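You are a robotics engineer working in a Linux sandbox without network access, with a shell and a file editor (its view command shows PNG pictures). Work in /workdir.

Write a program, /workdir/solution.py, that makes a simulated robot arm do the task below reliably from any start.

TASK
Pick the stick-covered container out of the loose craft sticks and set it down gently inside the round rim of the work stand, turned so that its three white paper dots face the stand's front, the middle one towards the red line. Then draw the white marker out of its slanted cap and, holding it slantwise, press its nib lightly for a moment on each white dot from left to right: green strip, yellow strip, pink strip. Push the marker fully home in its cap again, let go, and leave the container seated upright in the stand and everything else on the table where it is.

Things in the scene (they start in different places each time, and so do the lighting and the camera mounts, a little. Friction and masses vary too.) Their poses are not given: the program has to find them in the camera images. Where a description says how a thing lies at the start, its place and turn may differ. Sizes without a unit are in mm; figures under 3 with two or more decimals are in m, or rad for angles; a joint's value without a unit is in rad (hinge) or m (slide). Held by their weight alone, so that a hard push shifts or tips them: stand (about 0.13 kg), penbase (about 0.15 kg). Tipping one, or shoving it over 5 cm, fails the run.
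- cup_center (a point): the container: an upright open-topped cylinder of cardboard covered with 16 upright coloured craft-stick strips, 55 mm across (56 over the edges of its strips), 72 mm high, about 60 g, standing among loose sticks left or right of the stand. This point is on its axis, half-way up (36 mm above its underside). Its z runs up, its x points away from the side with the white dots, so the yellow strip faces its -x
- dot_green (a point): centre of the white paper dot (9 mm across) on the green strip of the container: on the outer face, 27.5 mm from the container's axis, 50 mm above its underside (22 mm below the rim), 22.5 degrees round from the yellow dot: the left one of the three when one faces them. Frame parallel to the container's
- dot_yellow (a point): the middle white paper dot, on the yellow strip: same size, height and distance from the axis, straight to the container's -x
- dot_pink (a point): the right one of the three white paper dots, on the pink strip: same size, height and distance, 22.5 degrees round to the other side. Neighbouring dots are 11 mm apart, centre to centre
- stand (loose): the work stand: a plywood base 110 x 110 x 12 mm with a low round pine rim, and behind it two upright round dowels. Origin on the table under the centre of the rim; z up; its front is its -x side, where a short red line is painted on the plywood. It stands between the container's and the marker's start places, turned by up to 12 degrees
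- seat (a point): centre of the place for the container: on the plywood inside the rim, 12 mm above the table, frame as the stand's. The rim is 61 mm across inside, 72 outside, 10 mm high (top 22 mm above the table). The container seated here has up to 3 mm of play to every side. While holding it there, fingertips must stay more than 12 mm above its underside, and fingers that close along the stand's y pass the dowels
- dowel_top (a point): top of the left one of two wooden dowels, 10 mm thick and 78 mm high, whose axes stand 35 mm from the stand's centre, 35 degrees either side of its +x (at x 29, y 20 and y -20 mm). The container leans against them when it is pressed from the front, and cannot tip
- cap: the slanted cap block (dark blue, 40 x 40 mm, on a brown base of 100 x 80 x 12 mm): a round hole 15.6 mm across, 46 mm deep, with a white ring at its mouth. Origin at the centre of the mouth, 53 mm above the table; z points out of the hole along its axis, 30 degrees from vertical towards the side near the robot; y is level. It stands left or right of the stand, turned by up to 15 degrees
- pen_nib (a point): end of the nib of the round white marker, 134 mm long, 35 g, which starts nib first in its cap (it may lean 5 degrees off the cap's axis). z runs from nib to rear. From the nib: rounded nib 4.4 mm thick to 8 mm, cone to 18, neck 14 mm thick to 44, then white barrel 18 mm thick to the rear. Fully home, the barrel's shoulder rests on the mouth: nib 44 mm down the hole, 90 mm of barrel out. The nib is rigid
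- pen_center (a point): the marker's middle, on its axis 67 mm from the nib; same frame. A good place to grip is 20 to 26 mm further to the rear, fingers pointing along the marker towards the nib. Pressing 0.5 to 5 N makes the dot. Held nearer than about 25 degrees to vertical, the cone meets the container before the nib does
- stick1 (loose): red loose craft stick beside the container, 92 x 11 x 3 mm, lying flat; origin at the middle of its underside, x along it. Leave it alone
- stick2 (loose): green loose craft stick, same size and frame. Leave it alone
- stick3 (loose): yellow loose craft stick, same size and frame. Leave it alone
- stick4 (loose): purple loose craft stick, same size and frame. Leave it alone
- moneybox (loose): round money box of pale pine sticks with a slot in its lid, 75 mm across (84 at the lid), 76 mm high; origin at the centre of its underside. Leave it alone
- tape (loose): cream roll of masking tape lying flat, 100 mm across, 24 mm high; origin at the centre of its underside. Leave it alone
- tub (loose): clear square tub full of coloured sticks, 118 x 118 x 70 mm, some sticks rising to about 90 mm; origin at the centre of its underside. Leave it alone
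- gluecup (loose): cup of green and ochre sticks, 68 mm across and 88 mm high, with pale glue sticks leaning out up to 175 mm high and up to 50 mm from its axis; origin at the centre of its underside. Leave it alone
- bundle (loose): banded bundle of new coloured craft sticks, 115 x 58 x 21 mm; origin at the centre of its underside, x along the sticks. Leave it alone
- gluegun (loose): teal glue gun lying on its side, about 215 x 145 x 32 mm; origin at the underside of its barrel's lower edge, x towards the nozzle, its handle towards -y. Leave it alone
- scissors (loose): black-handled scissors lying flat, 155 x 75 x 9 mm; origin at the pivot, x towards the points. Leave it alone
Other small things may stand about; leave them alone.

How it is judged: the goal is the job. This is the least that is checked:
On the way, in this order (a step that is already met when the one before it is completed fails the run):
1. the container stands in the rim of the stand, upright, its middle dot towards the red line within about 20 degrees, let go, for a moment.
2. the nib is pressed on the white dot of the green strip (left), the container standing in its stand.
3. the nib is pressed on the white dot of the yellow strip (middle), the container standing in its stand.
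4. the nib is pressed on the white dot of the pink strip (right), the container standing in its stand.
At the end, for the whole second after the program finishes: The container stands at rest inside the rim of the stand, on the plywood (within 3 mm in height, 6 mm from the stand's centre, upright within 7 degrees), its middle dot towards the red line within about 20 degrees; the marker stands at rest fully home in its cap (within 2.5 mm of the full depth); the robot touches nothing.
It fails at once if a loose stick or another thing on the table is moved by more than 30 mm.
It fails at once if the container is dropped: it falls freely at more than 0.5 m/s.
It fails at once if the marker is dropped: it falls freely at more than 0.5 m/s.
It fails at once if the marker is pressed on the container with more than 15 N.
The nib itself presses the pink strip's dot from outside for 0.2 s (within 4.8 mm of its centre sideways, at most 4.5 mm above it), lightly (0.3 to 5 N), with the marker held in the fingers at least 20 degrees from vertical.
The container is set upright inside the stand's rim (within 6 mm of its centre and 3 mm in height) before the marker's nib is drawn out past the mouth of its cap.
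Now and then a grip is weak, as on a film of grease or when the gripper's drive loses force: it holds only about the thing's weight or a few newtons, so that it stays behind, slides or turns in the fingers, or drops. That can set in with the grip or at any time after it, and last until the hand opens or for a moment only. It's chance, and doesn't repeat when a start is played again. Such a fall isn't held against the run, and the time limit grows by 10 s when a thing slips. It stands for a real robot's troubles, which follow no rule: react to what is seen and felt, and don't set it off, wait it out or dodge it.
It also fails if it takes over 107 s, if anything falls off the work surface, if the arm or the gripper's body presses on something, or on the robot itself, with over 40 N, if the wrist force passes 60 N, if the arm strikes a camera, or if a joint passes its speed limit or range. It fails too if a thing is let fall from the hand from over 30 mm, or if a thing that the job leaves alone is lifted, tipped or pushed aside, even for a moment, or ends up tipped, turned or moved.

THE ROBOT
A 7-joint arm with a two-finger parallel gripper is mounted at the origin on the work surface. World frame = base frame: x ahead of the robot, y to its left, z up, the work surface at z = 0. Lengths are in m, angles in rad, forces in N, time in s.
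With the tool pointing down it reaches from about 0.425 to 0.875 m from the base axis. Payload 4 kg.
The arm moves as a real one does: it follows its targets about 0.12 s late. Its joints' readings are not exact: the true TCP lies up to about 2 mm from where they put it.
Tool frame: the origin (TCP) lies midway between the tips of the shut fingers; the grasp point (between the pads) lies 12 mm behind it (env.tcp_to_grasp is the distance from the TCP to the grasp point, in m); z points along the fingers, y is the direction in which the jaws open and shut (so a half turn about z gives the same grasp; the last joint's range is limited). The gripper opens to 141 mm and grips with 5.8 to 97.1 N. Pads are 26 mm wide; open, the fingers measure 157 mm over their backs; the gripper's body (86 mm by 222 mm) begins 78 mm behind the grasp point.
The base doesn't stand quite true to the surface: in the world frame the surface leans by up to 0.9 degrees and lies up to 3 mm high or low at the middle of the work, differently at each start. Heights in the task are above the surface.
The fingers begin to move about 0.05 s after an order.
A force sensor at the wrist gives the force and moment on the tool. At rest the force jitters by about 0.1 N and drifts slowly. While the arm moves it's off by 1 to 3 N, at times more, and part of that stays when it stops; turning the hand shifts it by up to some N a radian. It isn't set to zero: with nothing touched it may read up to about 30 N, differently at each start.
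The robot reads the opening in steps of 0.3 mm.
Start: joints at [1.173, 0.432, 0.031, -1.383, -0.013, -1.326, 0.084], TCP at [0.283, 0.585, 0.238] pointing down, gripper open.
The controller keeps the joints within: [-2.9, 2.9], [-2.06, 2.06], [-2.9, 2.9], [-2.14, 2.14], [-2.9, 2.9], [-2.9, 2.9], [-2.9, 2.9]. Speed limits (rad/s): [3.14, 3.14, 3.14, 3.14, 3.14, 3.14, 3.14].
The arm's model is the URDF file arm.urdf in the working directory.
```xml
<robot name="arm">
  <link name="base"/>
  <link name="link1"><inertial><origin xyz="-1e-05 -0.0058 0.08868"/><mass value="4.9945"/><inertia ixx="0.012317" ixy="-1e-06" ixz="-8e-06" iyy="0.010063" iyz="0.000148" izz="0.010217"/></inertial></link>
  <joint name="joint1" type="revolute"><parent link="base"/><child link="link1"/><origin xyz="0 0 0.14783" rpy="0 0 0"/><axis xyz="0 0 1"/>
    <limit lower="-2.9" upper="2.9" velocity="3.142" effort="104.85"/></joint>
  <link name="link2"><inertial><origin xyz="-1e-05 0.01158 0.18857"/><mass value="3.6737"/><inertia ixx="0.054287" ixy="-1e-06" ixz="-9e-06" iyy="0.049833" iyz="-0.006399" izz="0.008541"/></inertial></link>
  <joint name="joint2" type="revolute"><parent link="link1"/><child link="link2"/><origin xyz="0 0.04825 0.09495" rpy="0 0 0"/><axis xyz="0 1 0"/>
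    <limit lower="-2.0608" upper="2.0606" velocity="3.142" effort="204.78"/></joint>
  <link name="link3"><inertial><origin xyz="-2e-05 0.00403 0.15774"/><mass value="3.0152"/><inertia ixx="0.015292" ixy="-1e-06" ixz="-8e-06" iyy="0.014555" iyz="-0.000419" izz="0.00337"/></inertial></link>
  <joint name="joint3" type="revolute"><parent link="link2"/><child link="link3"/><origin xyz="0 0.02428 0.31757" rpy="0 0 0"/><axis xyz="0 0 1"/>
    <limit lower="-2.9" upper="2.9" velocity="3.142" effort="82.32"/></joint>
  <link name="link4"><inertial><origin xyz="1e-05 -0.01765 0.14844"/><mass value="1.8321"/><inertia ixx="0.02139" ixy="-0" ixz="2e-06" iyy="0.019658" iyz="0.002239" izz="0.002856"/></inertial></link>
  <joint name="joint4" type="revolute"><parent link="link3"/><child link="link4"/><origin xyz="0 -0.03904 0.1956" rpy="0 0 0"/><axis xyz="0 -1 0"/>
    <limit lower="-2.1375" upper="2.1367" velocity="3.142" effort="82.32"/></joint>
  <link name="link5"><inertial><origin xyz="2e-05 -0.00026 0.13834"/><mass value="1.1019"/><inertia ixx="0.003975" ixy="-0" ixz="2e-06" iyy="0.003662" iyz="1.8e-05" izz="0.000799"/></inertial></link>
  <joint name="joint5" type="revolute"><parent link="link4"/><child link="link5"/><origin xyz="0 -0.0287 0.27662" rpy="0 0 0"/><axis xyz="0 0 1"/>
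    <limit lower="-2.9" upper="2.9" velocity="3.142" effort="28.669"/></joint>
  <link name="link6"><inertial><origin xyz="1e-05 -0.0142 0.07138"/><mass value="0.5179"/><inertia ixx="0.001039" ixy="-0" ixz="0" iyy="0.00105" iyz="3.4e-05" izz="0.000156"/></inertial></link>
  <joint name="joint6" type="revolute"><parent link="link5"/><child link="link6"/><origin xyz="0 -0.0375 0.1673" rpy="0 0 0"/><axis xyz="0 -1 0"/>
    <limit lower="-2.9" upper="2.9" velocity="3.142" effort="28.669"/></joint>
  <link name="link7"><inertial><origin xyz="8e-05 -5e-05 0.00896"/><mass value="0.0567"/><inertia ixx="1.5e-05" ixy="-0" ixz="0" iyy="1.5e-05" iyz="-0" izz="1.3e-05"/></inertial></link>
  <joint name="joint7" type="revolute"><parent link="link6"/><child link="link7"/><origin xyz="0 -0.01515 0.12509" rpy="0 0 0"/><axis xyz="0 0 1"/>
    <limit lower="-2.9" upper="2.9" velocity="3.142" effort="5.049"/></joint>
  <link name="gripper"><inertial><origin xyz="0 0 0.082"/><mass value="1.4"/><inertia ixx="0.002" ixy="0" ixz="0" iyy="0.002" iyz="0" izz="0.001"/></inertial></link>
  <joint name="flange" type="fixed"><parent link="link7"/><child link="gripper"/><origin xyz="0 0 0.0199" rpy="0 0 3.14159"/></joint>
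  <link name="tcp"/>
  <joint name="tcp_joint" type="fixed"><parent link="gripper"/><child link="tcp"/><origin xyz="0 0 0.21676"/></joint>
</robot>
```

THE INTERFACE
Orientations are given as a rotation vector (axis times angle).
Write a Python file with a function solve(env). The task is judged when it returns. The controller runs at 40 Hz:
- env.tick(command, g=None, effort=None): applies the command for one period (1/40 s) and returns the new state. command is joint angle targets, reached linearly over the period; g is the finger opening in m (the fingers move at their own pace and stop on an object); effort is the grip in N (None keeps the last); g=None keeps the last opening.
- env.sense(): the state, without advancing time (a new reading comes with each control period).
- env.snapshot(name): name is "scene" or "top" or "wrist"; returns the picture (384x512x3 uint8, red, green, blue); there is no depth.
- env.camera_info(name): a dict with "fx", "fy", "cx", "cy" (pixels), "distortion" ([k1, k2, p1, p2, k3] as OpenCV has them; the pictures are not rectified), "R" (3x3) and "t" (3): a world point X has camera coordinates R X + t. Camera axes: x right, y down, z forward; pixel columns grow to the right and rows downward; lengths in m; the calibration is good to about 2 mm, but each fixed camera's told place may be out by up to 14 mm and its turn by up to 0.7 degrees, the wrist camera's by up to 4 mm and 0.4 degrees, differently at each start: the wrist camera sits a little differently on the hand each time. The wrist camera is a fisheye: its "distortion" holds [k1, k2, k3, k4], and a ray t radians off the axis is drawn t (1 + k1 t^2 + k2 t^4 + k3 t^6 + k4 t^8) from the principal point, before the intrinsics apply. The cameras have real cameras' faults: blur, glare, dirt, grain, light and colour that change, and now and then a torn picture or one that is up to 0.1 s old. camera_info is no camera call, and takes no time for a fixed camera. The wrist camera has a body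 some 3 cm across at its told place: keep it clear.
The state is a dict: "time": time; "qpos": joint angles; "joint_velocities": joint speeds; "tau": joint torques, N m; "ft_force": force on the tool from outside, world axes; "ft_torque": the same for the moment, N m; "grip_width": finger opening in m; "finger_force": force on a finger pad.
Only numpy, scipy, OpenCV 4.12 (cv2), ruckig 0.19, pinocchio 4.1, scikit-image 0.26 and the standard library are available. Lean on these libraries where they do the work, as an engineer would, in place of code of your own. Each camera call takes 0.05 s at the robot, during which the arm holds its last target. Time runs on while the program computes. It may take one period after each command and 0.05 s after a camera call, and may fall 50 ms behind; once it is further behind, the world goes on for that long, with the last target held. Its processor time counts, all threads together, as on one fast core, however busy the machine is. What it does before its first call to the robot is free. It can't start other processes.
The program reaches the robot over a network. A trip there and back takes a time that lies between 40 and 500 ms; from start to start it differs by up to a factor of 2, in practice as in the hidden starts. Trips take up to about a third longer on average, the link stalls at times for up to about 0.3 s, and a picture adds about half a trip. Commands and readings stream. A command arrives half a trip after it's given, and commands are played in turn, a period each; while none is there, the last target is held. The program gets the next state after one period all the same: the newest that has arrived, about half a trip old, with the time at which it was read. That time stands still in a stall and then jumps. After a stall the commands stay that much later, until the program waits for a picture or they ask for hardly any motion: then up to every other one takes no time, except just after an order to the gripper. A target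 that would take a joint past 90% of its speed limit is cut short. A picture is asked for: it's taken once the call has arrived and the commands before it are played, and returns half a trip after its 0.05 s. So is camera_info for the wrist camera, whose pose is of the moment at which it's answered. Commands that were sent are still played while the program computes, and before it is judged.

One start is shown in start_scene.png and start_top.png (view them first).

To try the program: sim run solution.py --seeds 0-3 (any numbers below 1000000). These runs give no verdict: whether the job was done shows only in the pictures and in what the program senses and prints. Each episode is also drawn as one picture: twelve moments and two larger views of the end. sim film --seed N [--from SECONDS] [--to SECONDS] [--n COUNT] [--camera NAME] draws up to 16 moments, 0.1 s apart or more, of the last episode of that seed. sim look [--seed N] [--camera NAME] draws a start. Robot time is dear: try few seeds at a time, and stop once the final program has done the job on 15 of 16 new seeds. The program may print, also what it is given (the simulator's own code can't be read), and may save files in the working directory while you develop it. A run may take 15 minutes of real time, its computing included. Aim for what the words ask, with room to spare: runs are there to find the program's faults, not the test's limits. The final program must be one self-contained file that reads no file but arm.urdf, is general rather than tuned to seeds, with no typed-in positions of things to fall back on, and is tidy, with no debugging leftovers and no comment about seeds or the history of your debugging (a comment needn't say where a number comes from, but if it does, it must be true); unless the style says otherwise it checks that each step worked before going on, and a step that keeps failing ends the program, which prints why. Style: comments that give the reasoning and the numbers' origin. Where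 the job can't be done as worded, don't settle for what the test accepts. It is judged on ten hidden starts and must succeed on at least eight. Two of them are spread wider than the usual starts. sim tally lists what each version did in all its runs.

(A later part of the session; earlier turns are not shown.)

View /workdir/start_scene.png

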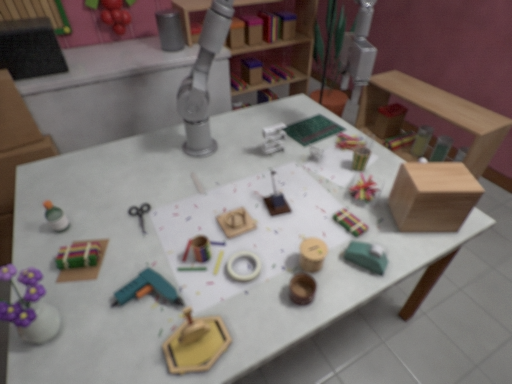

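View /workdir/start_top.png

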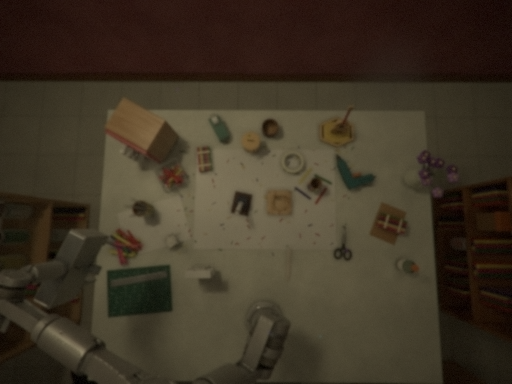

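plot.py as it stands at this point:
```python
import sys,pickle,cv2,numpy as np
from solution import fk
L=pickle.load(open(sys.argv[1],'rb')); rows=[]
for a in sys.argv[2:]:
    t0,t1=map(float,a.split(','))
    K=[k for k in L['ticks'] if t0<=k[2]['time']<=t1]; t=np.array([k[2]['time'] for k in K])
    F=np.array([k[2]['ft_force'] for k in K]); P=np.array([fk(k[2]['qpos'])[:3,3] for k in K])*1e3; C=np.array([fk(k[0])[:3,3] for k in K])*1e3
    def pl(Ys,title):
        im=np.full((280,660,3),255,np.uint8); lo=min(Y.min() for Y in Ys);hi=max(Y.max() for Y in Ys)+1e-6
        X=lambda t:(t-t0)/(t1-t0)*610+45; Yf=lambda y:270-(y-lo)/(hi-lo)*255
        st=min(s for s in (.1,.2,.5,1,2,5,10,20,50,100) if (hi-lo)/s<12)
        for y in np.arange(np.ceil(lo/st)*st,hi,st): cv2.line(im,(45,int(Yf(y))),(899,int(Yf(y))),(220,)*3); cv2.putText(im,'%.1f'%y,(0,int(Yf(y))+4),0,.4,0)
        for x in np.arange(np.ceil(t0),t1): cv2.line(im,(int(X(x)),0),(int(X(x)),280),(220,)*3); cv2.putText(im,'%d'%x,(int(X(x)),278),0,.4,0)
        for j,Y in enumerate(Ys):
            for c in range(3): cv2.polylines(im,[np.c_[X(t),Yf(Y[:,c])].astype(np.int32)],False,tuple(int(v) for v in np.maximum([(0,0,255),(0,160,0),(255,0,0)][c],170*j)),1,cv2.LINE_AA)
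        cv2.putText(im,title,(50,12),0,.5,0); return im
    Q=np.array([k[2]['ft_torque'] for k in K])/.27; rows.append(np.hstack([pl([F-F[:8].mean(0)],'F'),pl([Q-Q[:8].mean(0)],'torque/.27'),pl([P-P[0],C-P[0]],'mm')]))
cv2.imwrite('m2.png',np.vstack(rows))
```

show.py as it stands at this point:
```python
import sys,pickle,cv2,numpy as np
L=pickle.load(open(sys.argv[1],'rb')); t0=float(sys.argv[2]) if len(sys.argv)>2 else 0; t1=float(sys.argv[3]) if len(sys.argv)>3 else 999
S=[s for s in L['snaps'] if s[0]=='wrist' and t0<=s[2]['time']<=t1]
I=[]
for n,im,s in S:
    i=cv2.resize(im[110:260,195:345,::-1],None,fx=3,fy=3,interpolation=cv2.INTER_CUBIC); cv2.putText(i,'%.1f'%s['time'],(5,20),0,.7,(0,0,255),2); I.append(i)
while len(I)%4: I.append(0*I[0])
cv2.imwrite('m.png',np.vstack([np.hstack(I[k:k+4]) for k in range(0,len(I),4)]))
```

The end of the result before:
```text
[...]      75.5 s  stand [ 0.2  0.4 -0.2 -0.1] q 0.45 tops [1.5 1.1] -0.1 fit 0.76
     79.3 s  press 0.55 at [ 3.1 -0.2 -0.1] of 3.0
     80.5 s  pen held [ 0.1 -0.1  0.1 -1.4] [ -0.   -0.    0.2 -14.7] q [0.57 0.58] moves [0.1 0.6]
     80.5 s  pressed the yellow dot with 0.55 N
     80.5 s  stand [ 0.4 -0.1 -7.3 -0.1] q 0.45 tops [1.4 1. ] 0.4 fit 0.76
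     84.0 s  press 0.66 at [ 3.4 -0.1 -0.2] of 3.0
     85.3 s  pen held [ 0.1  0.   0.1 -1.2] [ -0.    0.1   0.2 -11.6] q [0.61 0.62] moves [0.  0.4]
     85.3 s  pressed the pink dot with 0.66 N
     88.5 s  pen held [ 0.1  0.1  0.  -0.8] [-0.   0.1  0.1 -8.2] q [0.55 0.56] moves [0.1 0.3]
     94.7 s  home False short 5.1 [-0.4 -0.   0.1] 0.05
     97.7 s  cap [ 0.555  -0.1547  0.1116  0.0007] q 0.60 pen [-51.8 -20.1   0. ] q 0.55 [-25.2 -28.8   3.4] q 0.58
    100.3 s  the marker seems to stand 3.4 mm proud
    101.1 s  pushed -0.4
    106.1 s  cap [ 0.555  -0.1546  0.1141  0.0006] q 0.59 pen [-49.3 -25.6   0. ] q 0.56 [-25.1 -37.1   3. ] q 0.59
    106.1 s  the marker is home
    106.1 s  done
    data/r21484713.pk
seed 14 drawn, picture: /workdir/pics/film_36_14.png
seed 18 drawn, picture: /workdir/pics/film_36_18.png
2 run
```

```bash
cd /workdir && python3 plot.py data/r21505145.pk 47,52 66,71 103,108 && python3 show.py data/r21505145.pk 38 120
```

View /workdir/m2.png

View /workdir/m.png

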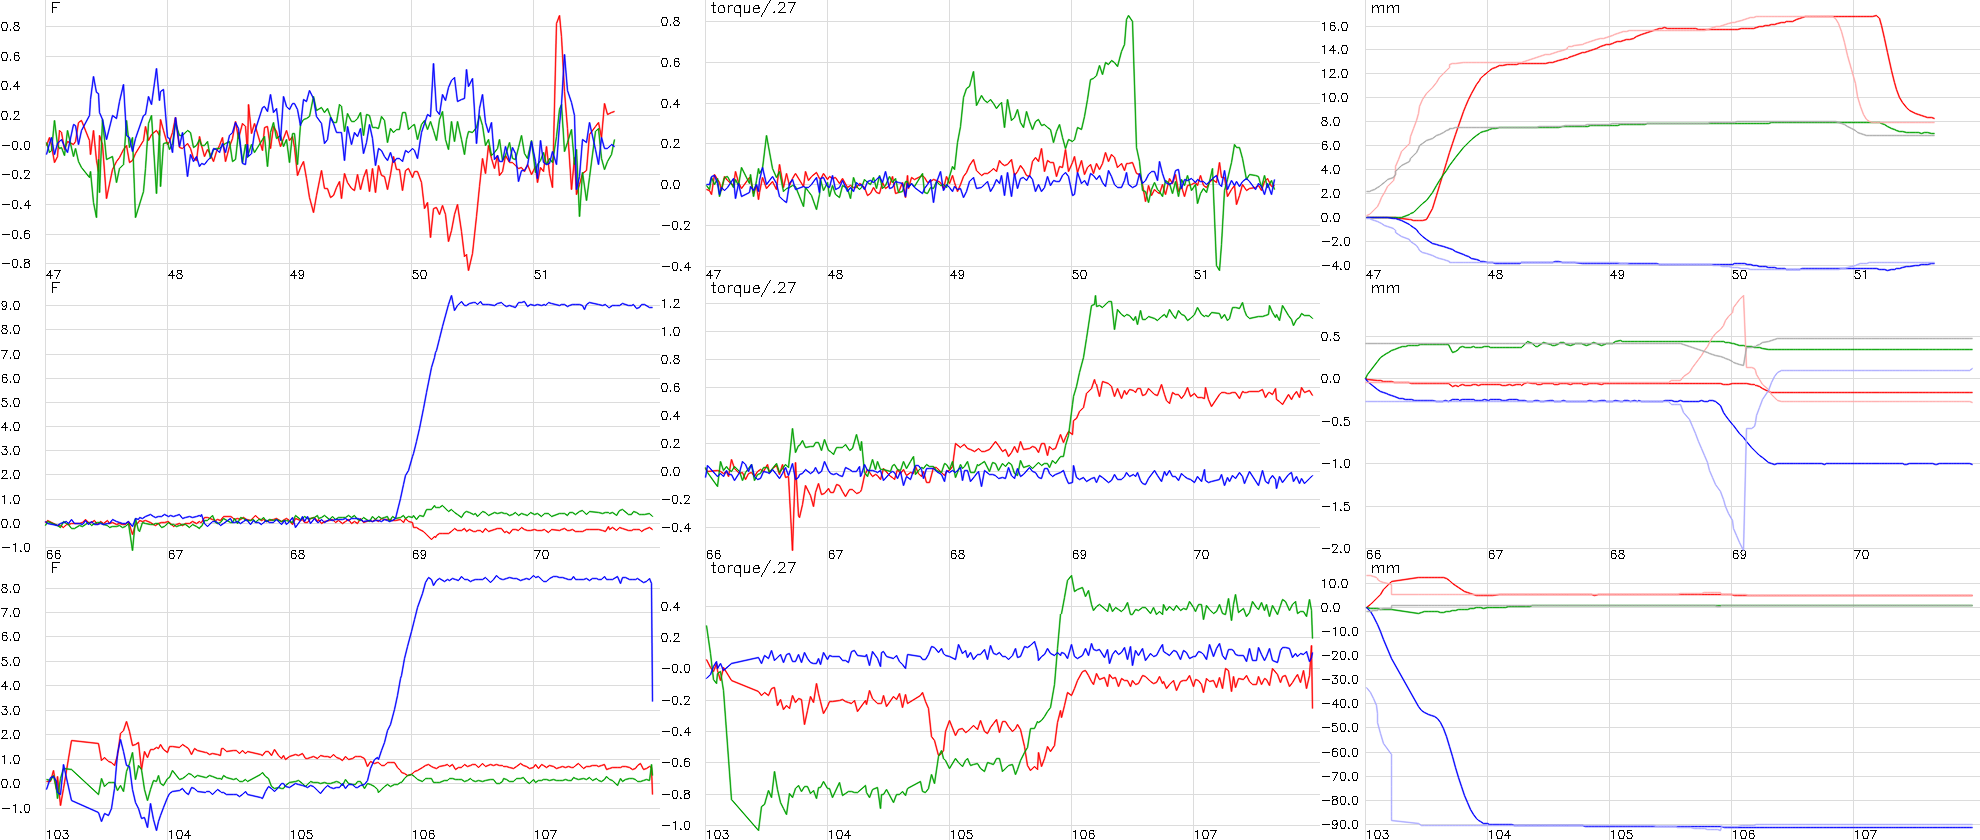

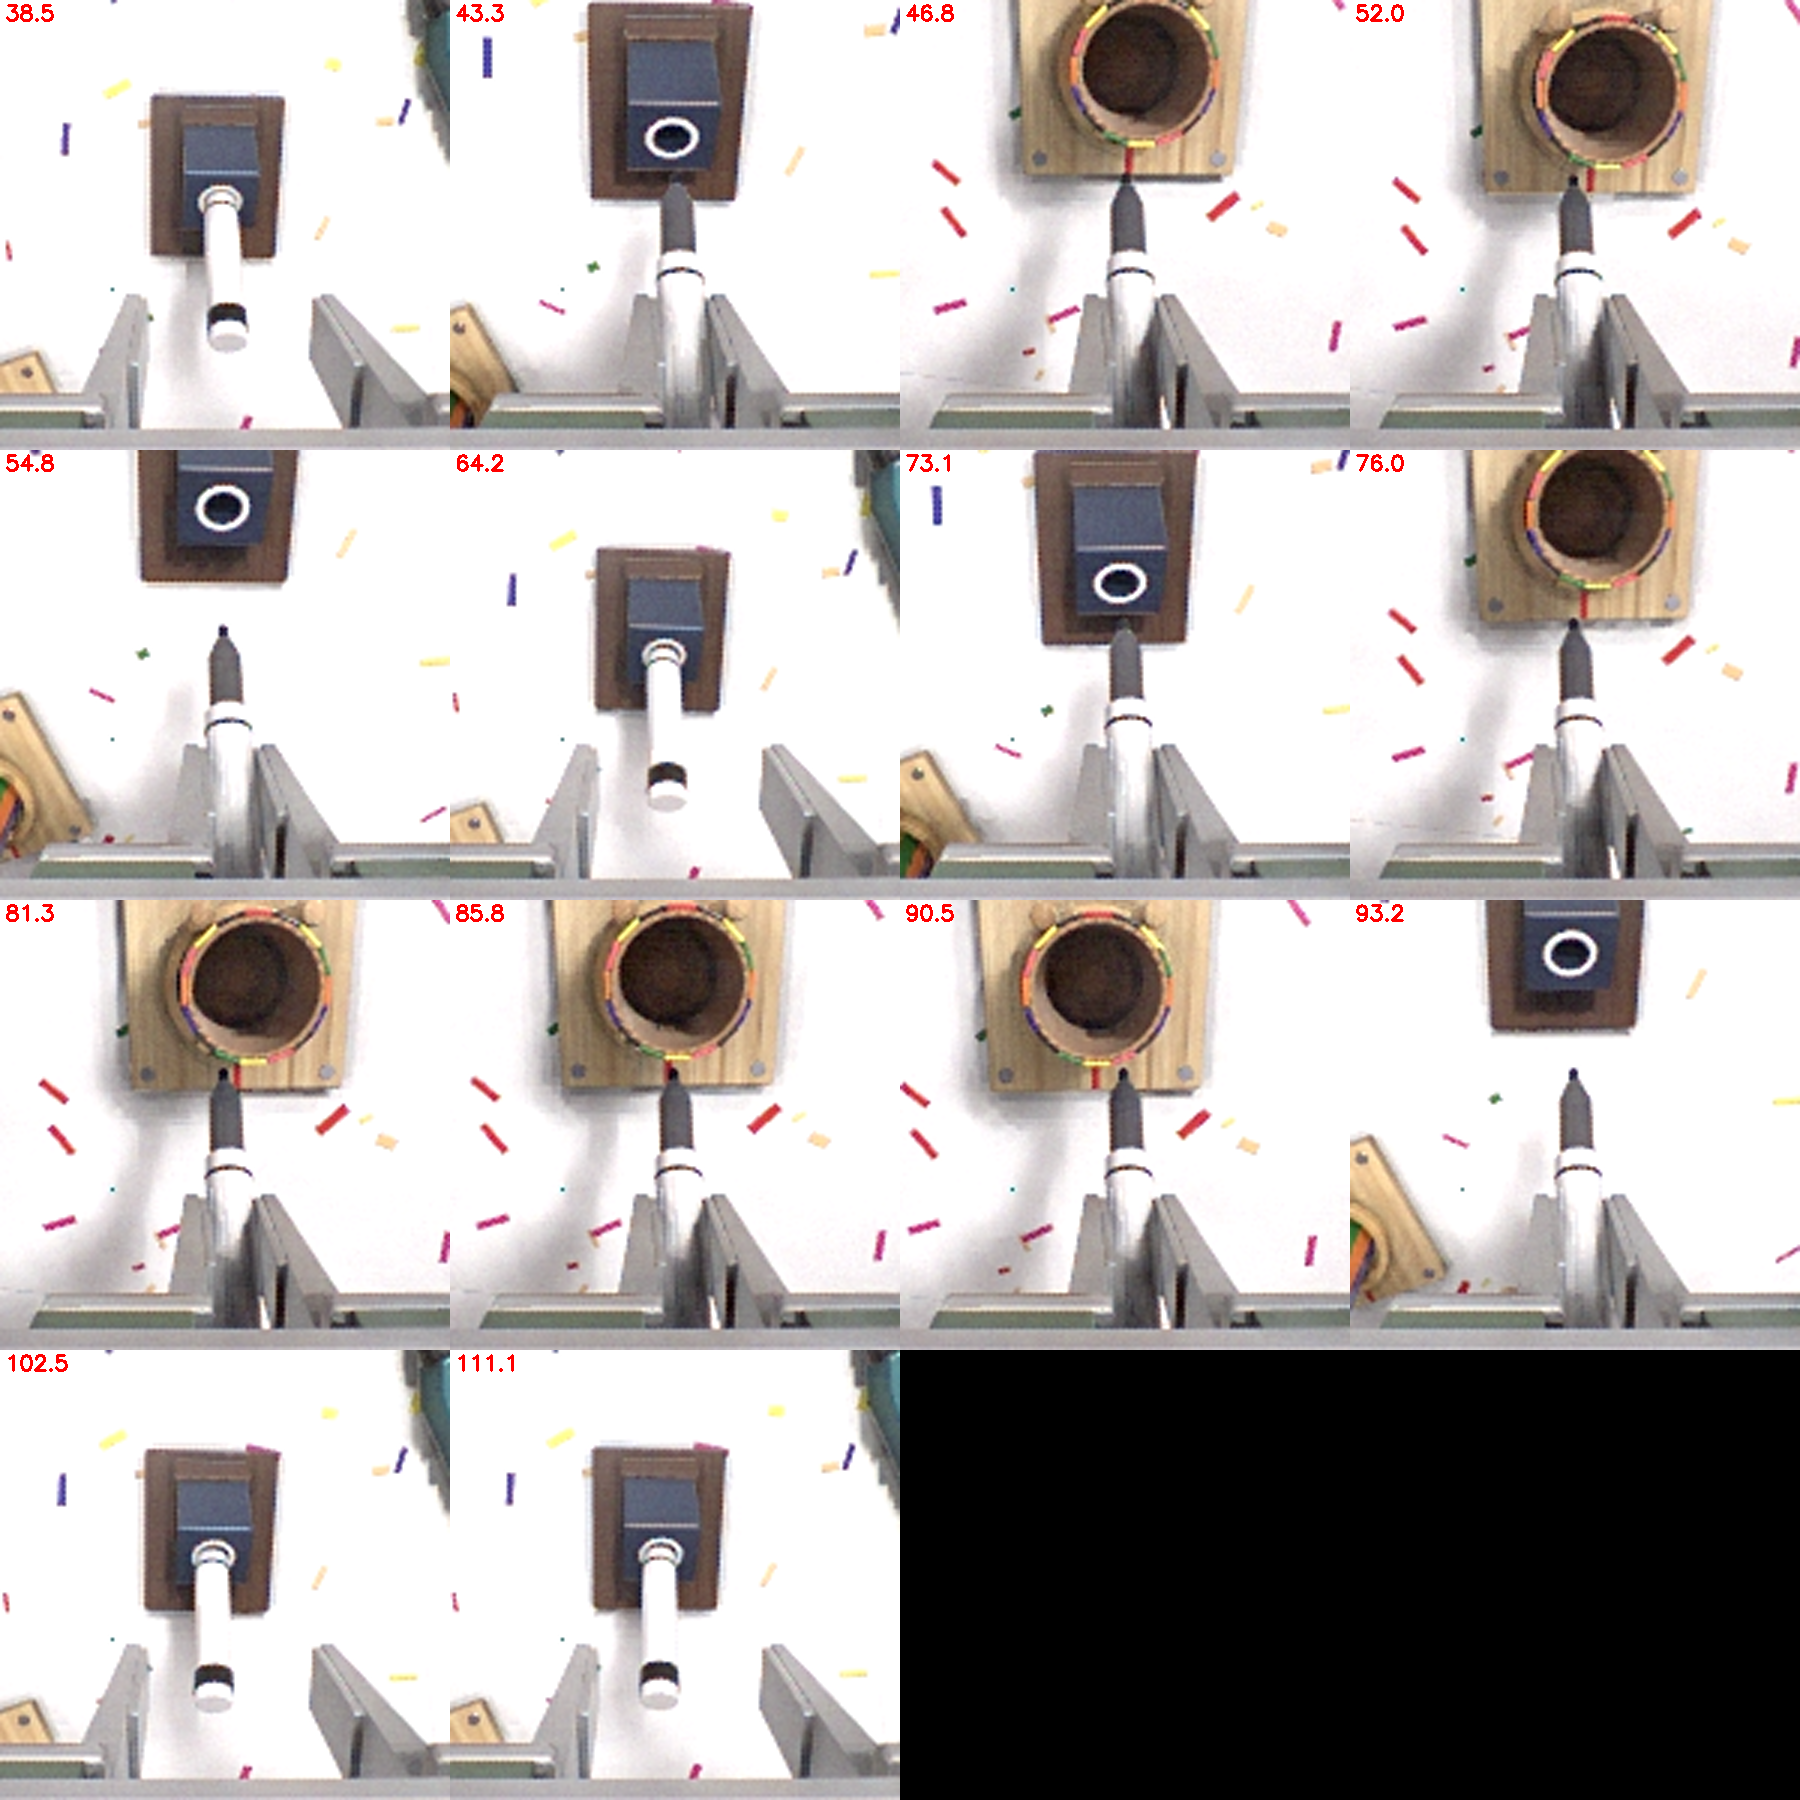

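```bash
cd /workdir && cat > hook2.py <<'E'

def run(self):
    self.survey(); arm = self.arm
    def side():
        s = np.sign(self.stand.x[1] - self.cap.x[1]); yaw = self.cap.x[2] - s * np.pi / 2
        p = np.r_[self.cap.x[:2], 0.075] - 0.02 * heading(self.cap.x[2]) - 0.045 * heading(yaw)
        pose = np.r_[p, wrist_yaw(yaw, p), 0.6]; up = np.r_[p[:2], 0.18, pose[3], 0]
        arm.opening = 0.08
        self.look_from(up, pose); self.say('SIDE'); arm.look(); arm.move(up)
    self.find_pen(); side()
    self.find_pen(); self.grip_pen(True); start = arm.pose; axis = self.pen.T[:3, 2]
    arm.move(shifted(start, 0.006 * axis)); arm.settle(); self.let_go(0.06, LOOK_HEIGHT)
    self.find_pen(); side()
Job.run = run
E
cat solution.py hook2.py wrap.py > dev.py; sim run dev.py --seeds 14 2>&1 | tee -a runs.log | tail -14
```

```text
     14.1 s  stand 0.53 views 4
     14.1 s  cup 0.70 views 3
     14.1 s  strips -14.8 0.92 0.27
     14.1 s  found cap at [ 0.647 -0.189] turned -13 deg, stand at [ 0.497 -0.005] turned 8 deg, cup at [0.542 0.183] turned -16 deg
     14.1 s  cal [-3.000e+00 -1.400e+00 -3.000e-01 -2.000e-01  6.000e+00  1.600e+00
      1.000e-01  4.000e-01  6.500e+00 -1.191e+02 -2.040e+01] q [0.63, 0.57, 0.69]
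     17.5 s  cap [ 0.6469 -0.1899 -0.2205  0.0012] q 0.62 pen [-33.8  -2.3  -0. ] q 0.51 [-32.5   3.4  -1.1] q 0.54
     21.0 s  SIDE
     24.9 s  cap [ 0.6472 -0.1912 -0.2143  0.0011] q 0.67 pen [-28.6  -6.    0. ] q 0.67 [-25.   -7.3   0.5] q 0.67
     31.5 s  cap [ 0.6471 -0.1906 -0.2183  0.0009] q 0.68 pen [-59.4 -10.3   0. ] q 0.61 [-25.1 -17.5   4.3] q 0.65
     35.0 s  SIDE
    data/r21623213.pk
seed 14 drawn, picture: /workdir/pics/film_37_14.png
1 run
```

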